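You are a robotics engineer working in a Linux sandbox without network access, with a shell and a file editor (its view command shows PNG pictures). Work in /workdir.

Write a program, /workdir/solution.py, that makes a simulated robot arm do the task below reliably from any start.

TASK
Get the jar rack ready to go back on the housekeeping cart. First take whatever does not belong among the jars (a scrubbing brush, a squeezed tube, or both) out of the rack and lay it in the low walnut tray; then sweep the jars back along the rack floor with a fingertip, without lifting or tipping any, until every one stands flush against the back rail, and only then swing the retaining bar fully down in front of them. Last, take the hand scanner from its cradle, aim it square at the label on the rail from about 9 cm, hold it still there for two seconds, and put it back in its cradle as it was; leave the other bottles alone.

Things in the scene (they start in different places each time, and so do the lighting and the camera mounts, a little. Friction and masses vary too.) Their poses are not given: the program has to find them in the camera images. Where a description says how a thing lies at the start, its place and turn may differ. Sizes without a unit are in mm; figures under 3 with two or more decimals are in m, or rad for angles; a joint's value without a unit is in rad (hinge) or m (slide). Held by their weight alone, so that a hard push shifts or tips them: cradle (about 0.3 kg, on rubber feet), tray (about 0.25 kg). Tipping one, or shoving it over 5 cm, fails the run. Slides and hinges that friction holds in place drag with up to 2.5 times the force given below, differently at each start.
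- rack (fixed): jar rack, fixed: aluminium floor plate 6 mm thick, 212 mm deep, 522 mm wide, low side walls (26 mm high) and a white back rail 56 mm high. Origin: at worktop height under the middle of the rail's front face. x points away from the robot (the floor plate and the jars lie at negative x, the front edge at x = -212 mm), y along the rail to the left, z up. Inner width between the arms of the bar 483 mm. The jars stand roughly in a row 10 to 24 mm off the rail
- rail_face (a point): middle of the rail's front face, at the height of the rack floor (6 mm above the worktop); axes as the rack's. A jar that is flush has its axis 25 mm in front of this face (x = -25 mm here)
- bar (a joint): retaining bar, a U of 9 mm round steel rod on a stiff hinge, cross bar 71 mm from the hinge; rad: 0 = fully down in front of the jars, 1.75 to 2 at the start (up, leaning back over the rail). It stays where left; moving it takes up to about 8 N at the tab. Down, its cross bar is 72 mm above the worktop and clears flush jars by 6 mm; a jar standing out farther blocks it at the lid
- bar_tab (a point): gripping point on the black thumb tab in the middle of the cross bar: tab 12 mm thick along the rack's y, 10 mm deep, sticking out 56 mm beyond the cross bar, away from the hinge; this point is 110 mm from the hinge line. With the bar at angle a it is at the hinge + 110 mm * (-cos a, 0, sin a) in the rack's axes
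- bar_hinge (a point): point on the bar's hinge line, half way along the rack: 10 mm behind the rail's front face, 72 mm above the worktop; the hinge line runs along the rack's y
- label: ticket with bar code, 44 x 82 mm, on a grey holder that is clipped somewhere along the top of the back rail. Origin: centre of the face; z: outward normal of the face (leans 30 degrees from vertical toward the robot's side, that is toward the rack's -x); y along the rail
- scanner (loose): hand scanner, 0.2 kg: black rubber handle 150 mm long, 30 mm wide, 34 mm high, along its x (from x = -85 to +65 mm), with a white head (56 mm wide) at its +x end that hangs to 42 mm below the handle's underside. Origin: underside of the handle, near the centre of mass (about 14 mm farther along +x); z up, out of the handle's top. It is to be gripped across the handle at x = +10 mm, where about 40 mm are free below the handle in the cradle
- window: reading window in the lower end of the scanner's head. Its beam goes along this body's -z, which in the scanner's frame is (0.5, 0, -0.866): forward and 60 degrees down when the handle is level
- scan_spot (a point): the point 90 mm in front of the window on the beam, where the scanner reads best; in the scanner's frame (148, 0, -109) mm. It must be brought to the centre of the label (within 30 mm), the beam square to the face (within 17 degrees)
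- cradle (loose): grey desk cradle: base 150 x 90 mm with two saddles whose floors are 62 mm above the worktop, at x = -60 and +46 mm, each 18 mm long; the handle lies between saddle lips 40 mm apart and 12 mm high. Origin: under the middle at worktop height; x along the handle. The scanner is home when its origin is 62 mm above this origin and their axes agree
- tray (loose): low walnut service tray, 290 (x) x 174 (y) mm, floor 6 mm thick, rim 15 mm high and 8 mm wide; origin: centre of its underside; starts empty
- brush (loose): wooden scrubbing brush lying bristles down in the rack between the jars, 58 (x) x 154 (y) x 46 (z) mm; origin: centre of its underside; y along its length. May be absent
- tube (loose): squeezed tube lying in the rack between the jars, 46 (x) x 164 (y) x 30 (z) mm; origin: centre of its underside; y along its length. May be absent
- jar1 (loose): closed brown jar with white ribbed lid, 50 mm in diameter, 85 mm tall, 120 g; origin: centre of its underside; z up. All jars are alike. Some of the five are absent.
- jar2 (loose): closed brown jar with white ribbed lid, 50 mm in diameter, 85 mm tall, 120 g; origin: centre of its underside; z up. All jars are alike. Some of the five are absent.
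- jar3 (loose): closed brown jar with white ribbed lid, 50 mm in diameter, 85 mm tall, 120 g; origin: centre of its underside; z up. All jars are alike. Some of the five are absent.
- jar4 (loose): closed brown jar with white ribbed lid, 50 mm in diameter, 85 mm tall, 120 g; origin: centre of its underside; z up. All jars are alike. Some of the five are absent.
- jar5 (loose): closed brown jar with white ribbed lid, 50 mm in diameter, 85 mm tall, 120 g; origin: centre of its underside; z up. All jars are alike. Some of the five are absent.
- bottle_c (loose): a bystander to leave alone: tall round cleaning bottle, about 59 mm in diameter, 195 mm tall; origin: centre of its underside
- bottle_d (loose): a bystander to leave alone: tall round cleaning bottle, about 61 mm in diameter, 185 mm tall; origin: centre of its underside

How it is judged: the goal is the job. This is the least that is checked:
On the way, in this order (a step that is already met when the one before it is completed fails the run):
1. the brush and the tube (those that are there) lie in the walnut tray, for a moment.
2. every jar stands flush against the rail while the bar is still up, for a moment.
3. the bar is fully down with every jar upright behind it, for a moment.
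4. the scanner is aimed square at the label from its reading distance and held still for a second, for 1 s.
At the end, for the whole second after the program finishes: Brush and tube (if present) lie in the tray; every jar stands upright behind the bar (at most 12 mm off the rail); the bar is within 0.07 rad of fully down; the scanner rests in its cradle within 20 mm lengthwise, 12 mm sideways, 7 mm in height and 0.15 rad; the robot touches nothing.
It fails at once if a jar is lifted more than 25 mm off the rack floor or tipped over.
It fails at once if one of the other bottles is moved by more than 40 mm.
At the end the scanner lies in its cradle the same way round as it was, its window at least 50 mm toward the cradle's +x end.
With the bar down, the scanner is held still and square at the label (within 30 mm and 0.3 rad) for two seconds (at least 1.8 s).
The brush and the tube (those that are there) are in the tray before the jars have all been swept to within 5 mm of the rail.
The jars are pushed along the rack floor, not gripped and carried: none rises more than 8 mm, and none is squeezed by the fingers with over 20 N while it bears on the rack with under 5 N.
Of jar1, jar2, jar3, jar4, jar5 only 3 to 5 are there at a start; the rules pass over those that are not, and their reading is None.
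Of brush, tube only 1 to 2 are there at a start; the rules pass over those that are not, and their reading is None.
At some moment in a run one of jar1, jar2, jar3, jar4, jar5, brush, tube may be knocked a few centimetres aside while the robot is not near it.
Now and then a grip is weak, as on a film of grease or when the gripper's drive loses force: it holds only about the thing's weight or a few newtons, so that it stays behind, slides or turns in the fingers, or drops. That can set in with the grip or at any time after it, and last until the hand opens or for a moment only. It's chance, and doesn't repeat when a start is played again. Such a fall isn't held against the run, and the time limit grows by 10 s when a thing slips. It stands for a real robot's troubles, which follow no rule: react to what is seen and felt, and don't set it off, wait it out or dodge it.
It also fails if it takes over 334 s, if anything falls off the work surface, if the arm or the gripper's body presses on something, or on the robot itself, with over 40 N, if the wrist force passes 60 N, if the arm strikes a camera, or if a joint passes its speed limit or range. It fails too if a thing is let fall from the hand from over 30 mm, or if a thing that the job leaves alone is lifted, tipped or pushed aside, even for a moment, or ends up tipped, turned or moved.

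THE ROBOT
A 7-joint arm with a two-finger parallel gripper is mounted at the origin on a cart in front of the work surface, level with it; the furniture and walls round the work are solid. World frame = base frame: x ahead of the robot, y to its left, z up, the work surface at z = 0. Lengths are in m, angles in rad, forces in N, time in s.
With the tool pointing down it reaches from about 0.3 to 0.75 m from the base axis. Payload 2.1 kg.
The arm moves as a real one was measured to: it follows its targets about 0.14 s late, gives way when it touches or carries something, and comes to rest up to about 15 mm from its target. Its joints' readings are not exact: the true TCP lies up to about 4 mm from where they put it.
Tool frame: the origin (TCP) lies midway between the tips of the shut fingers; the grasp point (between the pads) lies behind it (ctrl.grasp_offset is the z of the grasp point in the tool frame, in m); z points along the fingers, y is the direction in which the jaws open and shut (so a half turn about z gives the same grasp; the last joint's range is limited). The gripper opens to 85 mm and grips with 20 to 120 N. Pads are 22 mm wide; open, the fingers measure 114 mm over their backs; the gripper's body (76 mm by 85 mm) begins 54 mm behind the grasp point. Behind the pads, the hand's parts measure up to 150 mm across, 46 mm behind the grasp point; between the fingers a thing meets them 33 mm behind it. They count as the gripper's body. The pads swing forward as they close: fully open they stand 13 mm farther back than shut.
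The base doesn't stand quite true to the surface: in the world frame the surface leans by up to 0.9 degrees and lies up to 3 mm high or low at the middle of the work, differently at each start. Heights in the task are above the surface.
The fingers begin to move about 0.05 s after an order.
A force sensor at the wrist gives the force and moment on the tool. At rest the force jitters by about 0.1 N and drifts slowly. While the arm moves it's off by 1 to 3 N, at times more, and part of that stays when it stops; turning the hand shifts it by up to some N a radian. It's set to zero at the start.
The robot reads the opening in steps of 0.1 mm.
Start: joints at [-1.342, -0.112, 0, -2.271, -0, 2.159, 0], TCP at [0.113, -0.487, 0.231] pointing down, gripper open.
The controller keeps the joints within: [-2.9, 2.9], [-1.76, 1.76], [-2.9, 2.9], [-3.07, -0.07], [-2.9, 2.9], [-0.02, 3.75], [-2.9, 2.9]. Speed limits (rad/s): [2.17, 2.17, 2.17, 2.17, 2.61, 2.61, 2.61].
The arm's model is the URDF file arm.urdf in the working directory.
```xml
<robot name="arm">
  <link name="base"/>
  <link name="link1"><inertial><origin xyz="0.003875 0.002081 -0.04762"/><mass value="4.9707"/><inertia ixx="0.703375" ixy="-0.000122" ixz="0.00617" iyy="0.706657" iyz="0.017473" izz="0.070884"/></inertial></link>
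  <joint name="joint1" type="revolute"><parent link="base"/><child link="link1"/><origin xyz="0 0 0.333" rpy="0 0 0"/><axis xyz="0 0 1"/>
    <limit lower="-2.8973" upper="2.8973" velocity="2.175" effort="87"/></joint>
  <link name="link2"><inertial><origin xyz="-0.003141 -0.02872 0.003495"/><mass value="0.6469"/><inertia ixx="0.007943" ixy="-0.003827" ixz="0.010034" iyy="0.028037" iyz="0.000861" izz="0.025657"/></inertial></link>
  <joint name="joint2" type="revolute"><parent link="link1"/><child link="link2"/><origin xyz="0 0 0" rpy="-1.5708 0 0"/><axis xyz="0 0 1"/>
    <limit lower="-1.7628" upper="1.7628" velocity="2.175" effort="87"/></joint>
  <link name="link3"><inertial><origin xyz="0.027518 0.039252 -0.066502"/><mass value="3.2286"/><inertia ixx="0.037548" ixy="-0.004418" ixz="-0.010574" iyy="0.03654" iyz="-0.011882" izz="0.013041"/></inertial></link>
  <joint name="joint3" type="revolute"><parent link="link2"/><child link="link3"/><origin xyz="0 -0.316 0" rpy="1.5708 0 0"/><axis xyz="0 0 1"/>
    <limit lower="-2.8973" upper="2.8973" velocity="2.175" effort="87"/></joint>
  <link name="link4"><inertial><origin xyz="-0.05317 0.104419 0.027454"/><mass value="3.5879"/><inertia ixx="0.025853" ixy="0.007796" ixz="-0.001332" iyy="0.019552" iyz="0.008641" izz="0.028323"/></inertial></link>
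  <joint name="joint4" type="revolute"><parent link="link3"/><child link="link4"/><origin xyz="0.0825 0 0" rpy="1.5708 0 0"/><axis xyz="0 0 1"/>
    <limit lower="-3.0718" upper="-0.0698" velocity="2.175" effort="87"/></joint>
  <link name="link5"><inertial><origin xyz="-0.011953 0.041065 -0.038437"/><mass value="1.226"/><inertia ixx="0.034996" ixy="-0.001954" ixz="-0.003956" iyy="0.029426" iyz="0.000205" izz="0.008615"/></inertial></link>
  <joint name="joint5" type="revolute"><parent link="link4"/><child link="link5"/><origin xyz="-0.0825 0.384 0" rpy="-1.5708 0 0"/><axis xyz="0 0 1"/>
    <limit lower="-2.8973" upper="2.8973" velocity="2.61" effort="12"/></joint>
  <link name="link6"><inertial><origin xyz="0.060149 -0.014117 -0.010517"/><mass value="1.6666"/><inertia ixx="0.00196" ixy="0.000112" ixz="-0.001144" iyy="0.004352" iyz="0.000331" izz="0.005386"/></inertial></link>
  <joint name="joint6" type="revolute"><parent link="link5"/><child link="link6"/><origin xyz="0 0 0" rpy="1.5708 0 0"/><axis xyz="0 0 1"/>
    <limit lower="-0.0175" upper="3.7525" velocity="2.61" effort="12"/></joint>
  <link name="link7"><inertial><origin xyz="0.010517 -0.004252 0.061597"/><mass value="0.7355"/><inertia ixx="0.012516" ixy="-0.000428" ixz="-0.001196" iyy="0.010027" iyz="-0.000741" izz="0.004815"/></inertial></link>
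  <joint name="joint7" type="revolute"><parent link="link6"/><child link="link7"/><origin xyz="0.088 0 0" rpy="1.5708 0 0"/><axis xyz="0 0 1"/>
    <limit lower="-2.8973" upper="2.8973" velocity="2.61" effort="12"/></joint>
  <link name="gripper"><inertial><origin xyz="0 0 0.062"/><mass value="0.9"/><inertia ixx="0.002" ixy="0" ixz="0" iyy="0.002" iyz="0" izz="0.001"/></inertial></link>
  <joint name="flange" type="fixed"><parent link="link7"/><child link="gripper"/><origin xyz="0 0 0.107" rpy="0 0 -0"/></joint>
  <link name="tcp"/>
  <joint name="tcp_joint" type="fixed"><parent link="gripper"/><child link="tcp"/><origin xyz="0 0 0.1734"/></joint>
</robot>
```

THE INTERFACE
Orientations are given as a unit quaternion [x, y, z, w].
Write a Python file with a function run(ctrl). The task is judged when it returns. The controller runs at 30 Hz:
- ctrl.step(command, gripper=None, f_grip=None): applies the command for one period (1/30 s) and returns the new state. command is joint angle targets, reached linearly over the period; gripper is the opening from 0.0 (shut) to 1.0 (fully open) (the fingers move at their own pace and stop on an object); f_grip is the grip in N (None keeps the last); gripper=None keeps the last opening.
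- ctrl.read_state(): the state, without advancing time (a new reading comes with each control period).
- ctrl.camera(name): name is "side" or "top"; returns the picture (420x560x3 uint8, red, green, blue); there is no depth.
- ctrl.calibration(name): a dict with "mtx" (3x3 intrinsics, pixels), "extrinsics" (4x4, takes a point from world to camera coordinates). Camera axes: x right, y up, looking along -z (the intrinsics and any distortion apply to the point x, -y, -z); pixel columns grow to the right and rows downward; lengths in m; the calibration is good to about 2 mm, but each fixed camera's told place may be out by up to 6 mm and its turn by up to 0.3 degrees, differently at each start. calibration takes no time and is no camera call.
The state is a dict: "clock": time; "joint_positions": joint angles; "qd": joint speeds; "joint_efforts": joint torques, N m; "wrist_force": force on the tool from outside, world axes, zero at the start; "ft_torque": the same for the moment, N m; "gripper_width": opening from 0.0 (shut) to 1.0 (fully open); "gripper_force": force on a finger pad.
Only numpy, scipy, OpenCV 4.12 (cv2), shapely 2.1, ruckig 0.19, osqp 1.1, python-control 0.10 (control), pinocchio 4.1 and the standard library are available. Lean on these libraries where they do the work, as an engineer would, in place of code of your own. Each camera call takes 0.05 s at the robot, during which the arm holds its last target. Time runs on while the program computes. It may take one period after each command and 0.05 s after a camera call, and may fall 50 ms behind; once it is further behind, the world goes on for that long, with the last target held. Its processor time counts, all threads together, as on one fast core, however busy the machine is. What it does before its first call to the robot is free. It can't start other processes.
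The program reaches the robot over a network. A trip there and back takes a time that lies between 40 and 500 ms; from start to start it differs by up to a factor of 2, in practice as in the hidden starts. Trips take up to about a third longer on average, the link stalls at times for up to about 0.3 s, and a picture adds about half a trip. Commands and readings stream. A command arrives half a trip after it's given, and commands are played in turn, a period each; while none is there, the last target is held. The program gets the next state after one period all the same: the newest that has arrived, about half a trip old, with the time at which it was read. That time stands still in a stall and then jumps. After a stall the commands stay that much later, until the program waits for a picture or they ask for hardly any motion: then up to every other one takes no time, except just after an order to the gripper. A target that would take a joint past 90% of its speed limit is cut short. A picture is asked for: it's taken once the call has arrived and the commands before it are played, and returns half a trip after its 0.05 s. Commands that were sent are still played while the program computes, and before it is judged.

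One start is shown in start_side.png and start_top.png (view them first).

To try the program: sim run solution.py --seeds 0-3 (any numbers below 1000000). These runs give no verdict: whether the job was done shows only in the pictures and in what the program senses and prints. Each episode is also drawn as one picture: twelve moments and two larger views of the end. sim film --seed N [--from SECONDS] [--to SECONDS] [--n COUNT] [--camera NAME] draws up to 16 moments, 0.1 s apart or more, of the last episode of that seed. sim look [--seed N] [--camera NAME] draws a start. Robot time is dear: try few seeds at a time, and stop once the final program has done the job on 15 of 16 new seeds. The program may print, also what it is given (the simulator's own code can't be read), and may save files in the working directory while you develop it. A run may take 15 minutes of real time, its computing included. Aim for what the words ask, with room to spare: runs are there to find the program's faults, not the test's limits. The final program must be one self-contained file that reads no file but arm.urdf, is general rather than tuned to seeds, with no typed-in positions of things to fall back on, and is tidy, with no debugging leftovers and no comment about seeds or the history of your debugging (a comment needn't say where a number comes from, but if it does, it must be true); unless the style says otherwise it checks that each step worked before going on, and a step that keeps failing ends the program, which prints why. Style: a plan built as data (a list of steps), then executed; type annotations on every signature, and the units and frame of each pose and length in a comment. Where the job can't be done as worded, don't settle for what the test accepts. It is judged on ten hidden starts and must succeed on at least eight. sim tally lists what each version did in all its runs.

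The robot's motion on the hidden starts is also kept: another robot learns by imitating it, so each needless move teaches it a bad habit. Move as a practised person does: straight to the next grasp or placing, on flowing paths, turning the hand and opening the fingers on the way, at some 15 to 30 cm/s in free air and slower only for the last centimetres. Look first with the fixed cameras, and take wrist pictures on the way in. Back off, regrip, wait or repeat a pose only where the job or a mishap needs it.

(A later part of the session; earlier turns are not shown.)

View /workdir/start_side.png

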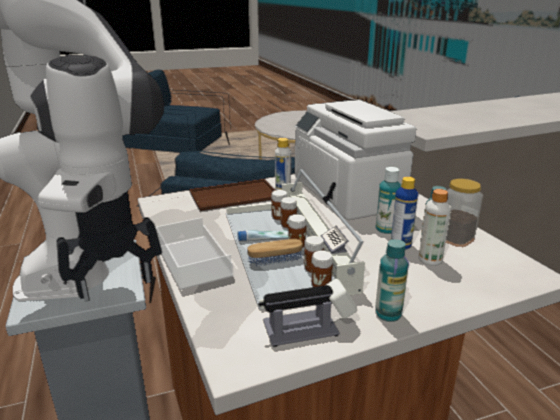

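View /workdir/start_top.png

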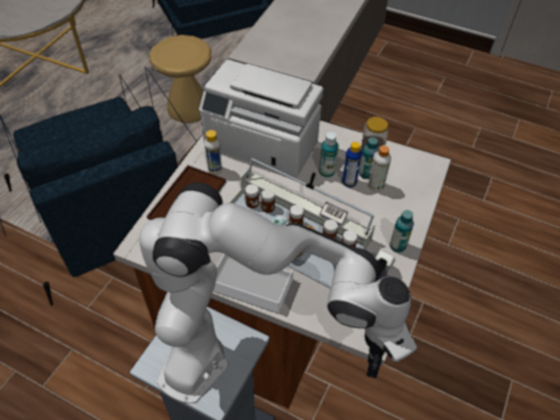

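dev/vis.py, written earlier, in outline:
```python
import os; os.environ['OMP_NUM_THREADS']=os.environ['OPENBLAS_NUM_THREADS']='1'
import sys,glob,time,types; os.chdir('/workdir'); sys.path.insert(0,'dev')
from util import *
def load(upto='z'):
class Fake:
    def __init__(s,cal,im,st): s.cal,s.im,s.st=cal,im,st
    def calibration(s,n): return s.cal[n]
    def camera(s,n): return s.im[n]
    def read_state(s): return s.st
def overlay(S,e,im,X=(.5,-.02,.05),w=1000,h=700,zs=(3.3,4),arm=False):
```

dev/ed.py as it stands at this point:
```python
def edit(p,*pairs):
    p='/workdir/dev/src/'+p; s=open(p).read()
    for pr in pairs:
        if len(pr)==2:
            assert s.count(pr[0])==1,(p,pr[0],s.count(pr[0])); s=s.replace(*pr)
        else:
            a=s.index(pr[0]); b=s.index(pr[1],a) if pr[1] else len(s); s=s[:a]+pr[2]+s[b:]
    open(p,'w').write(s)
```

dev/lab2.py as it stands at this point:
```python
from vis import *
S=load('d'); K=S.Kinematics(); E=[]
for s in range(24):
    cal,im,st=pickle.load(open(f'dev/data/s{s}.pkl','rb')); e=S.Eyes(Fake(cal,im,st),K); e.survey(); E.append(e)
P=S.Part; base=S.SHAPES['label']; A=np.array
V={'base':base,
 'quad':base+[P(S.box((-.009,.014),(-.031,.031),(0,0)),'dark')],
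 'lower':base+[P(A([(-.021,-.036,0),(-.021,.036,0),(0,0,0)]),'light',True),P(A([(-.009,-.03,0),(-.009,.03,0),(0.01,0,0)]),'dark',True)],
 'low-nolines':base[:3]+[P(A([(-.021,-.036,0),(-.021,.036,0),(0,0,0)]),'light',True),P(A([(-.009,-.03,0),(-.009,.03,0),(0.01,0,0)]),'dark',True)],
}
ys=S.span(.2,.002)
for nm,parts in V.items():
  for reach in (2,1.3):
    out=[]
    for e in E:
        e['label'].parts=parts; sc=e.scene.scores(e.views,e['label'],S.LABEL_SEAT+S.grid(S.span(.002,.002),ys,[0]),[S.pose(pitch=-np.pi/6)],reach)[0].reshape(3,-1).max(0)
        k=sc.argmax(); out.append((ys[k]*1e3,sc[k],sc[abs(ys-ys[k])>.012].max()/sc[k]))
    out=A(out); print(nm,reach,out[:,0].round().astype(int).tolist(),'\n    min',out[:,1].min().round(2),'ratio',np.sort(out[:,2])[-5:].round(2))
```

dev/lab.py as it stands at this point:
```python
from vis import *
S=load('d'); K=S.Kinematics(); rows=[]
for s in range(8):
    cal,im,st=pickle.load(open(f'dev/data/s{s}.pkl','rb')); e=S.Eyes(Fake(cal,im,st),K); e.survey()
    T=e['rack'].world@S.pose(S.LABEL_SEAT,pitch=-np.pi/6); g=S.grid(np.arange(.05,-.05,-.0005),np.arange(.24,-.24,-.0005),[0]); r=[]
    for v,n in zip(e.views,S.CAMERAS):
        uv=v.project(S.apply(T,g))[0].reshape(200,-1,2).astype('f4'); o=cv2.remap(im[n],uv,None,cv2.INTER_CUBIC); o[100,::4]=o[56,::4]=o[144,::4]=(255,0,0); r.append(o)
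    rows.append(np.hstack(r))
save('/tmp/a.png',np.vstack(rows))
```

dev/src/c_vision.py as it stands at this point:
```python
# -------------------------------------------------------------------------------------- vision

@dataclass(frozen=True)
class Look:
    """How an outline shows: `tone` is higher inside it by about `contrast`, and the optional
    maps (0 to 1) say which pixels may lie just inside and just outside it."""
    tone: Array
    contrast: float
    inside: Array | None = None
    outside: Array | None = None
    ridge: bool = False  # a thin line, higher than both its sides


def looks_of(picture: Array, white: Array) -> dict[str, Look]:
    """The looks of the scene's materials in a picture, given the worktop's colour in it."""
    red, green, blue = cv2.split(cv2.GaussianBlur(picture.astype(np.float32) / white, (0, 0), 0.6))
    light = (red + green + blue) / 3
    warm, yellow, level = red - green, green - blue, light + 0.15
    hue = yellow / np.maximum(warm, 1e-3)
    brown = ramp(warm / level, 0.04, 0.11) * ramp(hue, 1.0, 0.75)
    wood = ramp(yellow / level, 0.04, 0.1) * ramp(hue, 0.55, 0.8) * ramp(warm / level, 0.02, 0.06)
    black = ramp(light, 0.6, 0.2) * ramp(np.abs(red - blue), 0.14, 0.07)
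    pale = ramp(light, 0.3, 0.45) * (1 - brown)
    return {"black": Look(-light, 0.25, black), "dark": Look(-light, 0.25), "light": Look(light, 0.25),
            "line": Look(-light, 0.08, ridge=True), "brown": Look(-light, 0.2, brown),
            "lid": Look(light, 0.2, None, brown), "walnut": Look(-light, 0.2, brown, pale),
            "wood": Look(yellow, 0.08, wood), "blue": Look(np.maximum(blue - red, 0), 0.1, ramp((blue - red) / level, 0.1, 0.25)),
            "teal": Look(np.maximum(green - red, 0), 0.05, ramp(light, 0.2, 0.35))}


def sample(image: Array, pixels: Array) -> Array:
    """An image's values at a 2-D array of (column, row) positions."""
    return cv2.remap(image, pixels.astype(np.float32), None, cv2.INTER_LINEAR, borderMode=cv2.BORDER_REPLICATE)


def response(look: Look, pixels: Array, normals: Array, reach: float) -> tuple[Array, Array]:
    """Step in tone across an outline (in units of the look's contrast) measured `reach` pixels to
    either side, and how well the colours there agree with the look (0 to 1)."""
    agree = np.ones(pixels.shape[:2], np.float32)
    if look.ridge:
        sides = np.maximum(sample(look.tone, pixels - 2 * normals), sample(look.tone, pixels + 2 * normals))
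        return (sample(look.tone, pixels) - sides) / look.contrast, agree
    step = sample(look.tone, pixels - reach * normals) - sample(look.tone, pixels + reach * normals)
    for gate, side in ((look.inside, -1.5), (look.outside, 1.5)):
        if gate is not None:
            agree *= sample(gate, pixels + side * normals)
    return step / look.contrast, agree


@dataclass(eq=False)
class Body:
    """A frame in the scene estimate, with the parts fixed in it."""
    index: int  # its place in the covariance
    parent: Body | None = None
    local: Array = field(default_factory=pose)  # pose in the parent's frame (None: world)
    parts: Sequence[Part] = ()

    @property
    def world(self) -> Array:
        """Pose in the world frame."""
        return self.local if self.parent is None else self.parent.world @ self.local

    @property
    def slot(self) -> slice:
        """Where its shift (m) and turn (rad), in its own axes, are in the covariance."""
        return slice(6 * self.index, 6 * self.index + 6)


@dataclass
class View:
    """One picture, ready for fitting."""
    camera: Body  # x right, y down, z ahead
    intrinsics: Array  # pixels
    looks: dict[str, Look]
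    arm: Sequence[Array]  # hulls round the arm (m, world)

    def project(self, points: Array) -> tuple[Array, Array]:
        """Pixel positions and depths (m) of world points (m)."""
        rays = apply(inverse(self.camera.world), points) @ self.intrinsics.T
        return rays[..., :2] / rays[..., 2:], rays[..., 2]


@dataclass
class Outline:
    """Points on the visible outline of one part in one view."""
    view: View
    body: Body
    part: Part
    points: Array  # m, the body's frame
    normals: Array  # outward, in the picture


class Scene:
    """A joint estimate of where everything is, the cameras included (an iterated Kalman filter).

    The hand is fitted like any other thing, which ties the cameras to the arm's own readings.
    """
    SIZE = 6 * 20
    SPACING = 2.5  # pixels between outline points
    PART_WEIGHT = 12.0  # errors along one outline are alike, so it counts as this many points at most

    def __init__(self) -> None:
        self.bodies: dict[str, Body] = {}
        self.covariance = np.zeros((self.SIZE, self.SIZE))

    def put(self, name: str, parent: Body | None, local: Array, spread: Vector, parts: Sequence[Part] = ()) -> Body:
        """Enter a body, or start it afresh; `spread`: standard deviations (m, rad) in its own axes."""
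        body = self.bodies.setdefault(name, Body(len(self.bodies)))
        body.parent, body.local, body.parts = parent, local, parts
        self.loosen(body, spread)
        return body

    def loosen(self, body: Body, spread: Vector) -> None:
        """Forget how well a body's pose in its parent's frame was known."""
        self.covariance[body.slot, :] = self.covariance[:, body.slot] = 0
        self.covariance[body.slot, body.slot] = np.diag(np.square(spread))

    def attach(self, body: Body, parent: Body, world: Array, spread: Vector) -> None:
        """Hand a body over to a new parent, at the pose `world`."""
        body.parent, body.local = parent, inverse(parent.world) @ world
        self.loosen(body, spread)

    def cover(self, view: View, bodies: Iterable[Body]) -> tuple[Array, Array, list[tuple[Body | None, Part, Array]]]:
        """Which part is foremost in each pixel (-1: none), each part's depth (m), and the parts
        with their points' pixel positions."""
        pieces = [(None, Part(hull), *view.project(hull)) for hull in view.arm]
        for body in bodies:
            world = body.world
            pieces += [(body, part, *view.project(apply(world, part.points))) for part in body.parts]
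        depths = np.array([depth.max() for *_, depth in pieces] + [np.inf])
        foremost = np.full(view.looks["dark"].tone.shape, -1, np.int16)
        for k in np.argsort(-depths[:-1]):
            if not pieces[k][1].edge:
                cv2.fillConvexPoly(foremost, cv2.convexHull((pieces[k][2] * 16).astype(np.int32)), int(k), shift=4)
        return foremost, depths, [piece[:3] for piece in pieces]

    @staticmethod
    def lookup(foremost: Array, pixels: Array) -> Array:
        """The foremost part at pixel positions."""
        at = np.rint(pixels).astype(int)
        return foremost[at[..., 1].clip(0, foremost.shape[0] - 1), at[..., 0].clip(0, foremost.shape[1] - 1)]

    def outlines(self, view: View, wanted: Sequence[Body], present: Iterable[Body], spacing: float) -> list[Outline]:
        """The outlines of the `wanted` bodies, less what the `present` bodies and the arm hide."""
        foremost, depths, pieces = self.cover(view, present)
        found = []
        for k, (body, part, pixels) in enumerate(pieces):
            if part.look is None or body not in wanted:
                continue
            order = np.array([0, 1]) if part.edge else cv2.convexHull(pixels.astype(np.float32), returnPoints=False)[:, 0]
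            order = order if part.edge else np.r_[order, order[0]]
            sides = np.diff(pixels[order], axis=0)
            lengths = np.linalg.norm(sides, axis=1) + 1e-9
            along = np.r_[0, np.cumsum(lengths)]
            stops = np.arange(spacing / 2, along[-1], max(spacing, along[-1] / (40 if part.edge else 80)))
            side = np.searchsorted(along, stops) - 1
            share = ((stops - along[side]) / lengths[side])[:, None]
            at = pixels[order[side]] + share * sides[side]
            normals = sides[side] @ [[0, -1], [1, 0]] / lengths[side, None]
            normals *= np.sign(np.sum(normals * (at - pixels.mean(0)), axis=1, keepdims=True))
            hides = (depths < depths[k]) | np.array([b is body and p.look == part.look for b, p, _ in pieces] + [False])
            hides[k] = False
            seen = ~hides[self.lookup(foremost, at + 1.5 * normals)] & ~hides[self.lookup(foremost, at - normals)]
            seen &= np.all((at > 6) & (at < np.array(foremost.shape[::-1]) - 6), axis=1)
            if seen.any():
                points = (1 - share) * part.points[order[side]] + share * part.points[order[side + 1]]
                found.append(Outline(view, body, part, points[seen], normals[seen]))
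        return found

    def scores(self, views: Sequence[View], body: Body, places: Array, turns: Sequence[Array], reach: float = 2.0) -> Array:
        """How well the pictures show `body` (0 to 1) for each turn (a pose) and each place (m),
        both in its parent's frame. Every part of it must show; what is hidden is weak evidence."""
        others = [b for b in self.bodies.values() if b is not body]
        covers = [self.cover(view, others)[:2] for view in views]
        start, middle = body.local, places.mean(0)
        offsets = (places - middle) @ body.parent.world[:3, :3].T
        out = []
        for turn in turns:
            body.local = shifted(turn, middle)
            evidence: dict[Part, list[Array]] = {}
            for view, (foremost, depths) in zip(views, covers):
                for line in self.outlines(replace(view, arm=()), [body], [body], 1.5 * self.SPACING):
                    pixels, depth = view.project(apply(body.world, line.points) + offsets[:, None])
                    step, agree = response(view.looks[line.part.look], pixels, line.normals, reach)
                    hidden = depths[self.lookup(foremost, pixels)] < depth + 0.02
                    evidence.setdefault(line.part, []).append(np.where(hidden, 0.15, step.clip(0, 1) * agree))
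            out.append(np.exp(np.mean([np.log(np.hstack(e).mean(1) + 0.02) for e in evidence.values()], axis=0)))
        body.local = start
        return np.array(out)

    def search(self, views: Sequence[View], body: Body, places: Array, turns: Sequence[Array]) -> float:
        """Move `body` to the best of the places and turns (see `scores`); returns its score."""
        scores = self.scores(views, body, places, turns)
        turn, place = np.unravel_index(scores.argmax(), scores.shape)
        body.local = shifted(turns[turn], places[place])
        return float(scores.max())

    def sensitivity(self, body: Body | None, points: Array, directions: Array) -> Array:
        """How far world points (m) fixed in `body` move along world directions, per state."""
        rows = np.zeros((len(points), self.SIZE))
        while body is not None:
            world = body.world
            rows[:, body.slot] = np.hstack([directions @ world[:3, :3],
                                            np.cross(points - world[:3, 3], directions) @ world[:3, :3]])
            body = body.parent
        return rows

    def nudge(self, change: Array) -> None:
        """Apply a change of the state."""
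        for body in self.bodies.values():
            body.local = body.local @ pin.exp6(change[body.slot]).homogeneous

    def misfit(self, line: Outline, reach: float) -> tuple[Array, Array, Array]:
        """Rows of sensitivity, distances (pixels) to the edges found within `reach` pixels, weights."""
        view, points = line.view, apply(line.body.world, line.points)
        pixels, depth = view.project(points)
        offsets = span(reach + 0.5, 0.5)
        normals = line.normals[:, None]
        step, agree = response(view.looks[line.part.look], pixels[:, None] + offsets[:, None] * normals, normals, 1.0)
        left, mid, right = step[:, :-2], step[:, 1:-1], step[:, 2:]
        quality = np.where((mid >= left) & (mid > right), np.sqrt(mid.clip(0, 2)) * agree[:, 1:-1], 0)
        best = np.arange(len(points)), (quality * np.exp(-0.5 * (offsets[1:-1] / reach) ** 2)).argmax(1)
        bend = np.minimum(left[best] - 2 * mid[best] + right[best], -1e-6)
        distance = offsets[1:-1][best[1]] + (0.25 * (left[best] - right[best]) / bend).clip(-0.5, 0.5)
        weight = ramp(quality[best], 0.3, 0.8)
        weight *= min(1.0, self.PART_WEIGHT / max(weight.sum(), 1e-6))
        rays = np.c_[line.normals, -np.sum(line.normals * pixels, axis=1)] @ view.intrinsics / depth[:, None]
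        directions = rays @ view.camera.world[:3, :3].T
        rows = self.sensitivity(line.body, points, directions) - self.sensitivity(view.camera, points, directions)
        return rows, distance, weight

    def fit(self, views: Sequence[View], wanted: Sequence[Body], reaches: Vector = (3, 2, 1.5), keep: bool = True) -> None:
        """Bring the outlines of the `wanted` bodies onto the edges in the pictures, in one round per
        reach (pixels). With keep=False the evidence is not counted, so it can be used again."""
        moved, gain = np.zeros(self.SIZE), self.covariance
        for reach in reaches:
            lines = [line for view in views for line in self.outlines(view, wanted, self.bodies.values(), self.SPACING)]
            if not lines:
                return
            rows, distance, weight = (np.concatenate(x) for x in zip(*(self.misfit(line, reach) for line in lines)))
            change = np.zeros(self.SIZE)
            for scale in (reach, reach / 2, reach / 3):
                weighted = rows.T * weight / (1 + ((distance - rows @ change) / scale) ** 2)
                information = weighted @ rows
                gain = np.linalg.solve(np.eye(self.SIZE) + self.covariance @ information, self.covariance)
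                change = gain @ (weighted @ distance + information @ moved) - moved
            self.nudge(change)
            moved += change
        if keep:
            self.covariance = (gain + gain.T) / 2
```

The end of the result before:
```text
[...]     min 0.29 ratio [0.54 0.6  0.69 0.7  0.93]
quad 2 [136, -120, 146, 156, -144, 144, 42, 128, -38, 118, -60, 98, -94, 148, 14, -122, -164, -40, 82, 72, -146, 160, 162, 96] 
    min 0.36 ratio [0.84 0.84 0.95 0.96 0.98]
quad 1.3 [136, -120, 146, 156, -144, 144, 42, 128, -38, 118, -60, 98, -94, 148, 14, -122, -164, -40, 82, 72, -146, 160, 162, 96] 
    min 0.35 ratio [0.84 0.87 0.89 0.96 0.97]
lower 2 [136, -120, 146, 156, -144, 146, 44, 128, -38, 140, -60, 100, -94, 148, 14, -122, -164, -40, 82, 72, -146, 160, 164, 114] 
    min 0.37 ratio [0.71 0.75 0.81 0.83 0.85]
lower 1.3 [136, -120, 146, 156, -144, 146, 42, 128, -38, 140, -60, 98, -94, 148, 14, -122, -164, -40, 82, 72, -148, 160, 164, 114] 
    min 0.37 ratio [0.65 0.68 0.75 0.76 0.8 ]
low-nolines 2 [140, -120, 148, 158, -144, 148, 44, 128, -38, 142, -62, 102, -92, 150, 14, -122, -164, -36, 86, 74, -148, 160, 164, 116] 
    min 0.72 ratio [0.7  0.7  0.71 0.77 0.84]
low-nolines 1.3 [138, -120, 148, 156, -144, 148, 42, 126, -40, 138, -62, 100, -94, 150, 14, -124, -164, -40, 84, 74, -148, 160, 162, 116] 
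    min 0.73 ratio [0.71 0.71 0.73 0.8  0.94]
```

```bash
cd /workdir/dev; cat > lab.py <<'E'
from vis import *
S=load('d'); K=S.Kinematics(); rows=[]
for s in range(24):
    cal,im,st=pickle.load(open(f'dev/data/s{s}.pkl','rb')); e=S.Eyes(Fake(cal,im,st),K); e.survey()
    T=e['label'].world; g=S.grid(np.arange(.04,-.04,-.0005),np.arange(.08,-.08,-.0005),[0]); r=[]
    for v,n in zip(e.views,S.CAMERAS):
        uv=v.project(S.apply(T,g))[0].reshape(160,-1,2).astype('f4'); o=cv2.remap(im[n],uv,None,cv2.INTER_CUBIC); o[::4,160-88]=o[::4,160+88]=(255,0,0); cv2.putText(o,str(s),(2,14),0,.5,(255,255,0)); r.append(o)
    rows.append(np.hstack(r))
save('/tmp/a.png',np.hstack([np.vstack(rows[i:i+8]) for i in (0,8,16)]))
E
python lab.py
```

View /tmp/a.png

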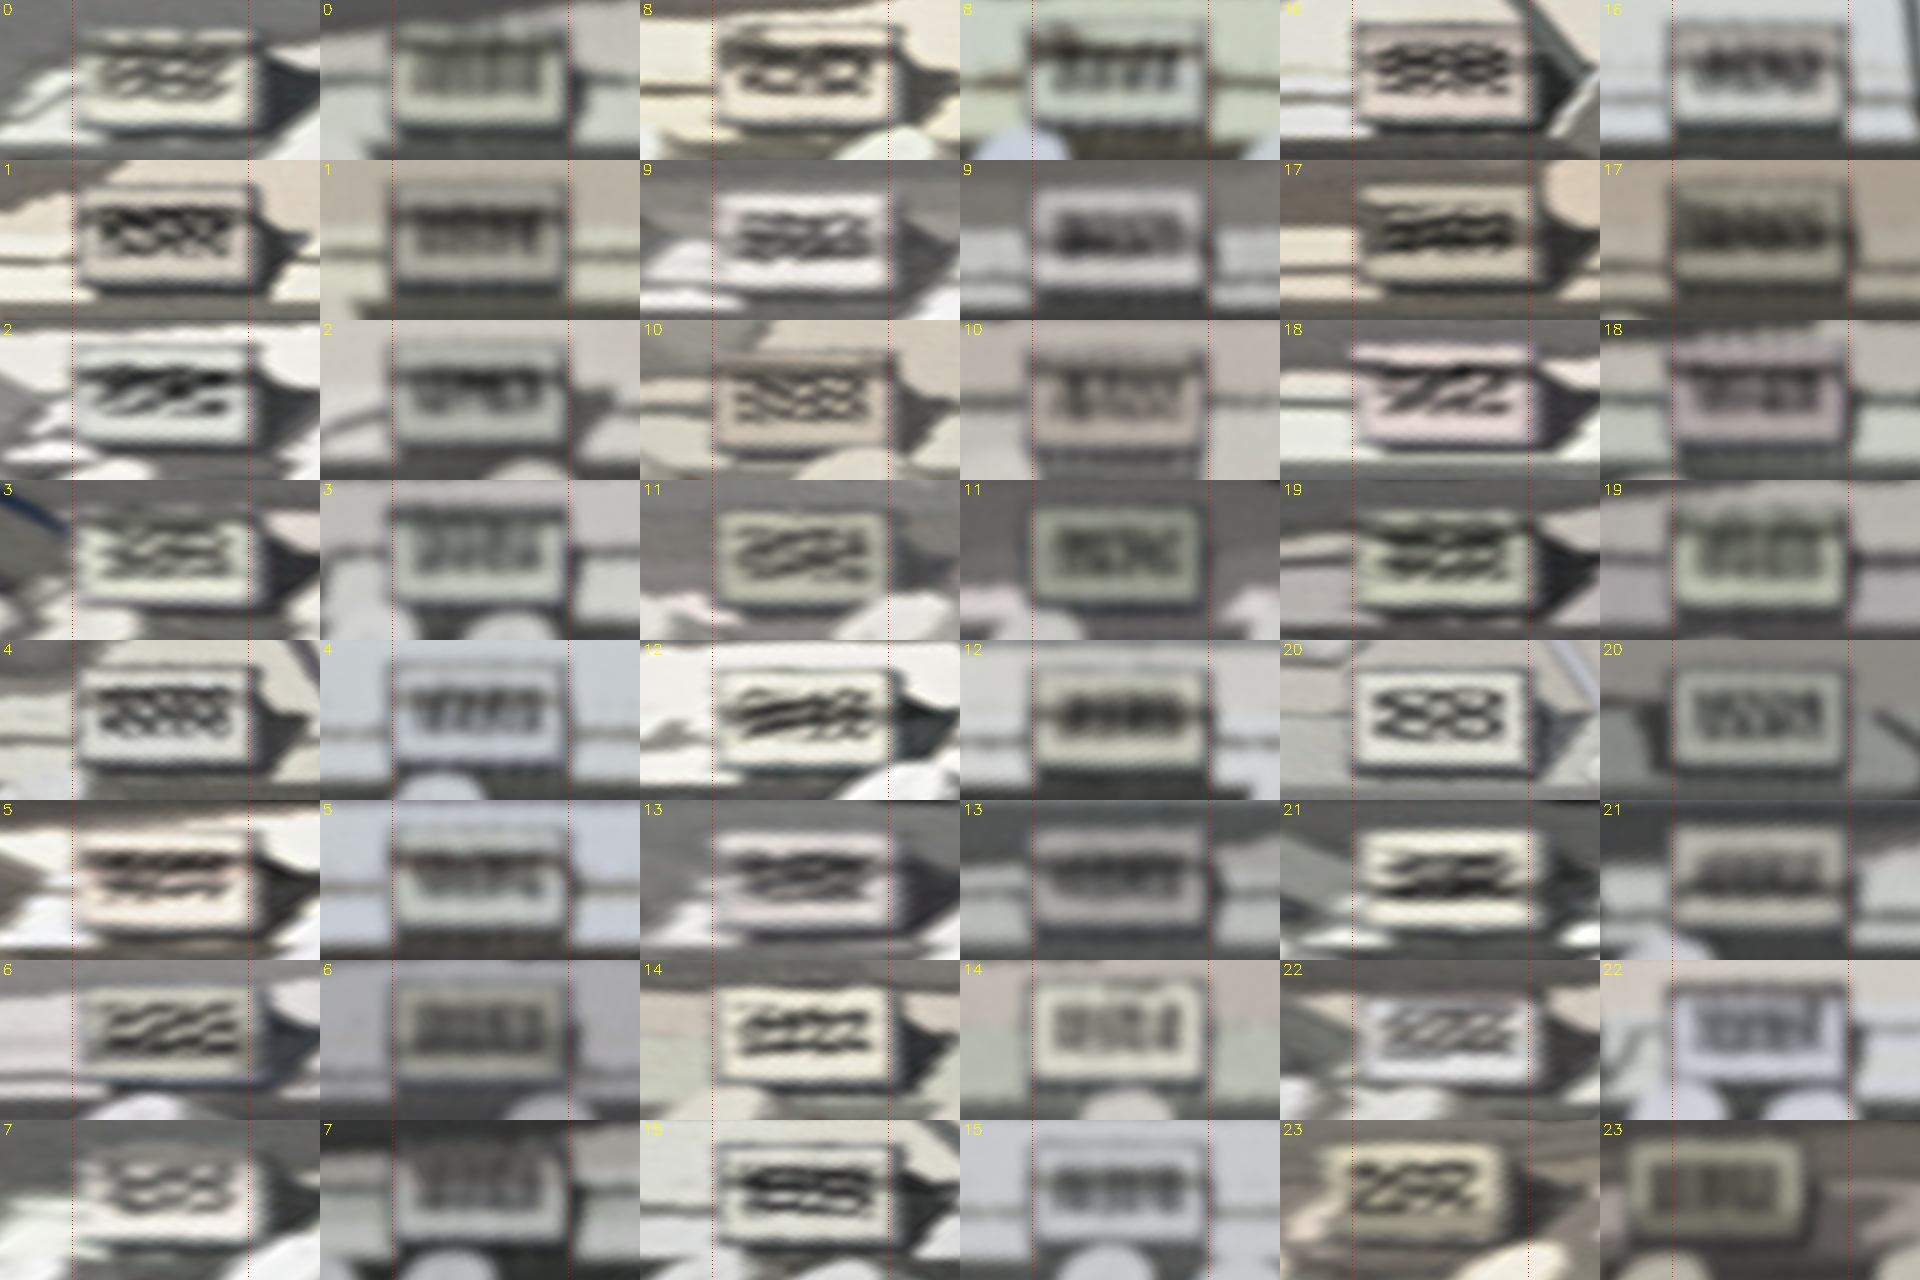

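```bash
cd /workdir/dev; python - <<'E'
from ed import edit
edit('c_vision.py',('''    pale = ramp''','''    shade = np.log(light + 0.05)  # its steps are the same in sun and shadow
    pale = ramp'''),('''            "teal":''','''            "paper": Look(shade, 0.3), "print": Look(-shade, 0.3),
            "teal":'''))
s=open('lab2.py').read()
a=s.index("V={"); b=s.index("ys=")
s=s[:a]+'''def ed(a,b,look): return P(A([(*a,0),(*b,0),(.002,0,0)]),look,True)
ends=[ed((-.009,y),(.012,y),'print') for y in (-.031,.031)]; pe=[ed((-.02,y),(.012,y),'paper') for y in (-.042,.042)]
low=[ed((-.022,-.036),(-.022,.036),'paper'),ed((-.009,-.03),(-.009,.03),'print')]
V={'a':base[:1]+ends+pe,'b':base[:1]+ends+pe+low,'c':base[:1]+ends+pe+low[1:]}
'''+s[b:]
open('lab2.py','w').write(s)
E
python lab2.py
```

```text
a 2 [142, -122, 146, 158, -144, 148, 38, 128, -40, 142, -60, 102, -94, 148, 16, -124, -166, -42, 86, 74, -148, 158, 164, 192] 
    min 0.39 ratio [0.62 0.67 0.69 0.7  0.91]
a 1.3 [138, -120, 146, 158, -144, 146, 40, 126, -40, 138, -60, 100, -94, 148, 14, -124, -166, -42, 84, 74, -148, 158, 162, 120] 
    min 0.4 ratio [0.54 0.62 0.63 0.72 0.89]
b 2 [140, -122, 146, 158, -144, 148, 38, 128, -40, 142, -60, 102, -94, 148, 14, -124, -166, -42, 86, 74, -148, 158, 164, 116] 
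    min 0.46 ratio [0.61 0.65 0.69 0.69 0.86]
b 1.3 [138, -120, 146, 156, -144, 146, 40, 126, -40, 138, -60, 100, -94, 148, 14, -124, -166, -42, 84, 74, -148, 158, 162, 120] 
    min 0.49 ratio [0.6  0.62 0.62 0.68 0.7 ]
c 2 [142, -122, 146, 158, -144, 148, 38, 128, -40, 142, -60, 102, -94, 148, 16, -124, -166, -42, 86, 74, -148, 158, 164, 116] 
    min 0.41 ratio [0.59 0.64 0.64 0.72 0.96]
c 1.3 [138, -120, 146, 158, -144, 146, 40, 126, -40, 138, -60, 100, -94, 148, 14, -124, -166, -42, 84, 74, -148, 158, 162, 120] 
    min 0.44 ratio [0.58 0.58 0.59 0.65 0.77]
```

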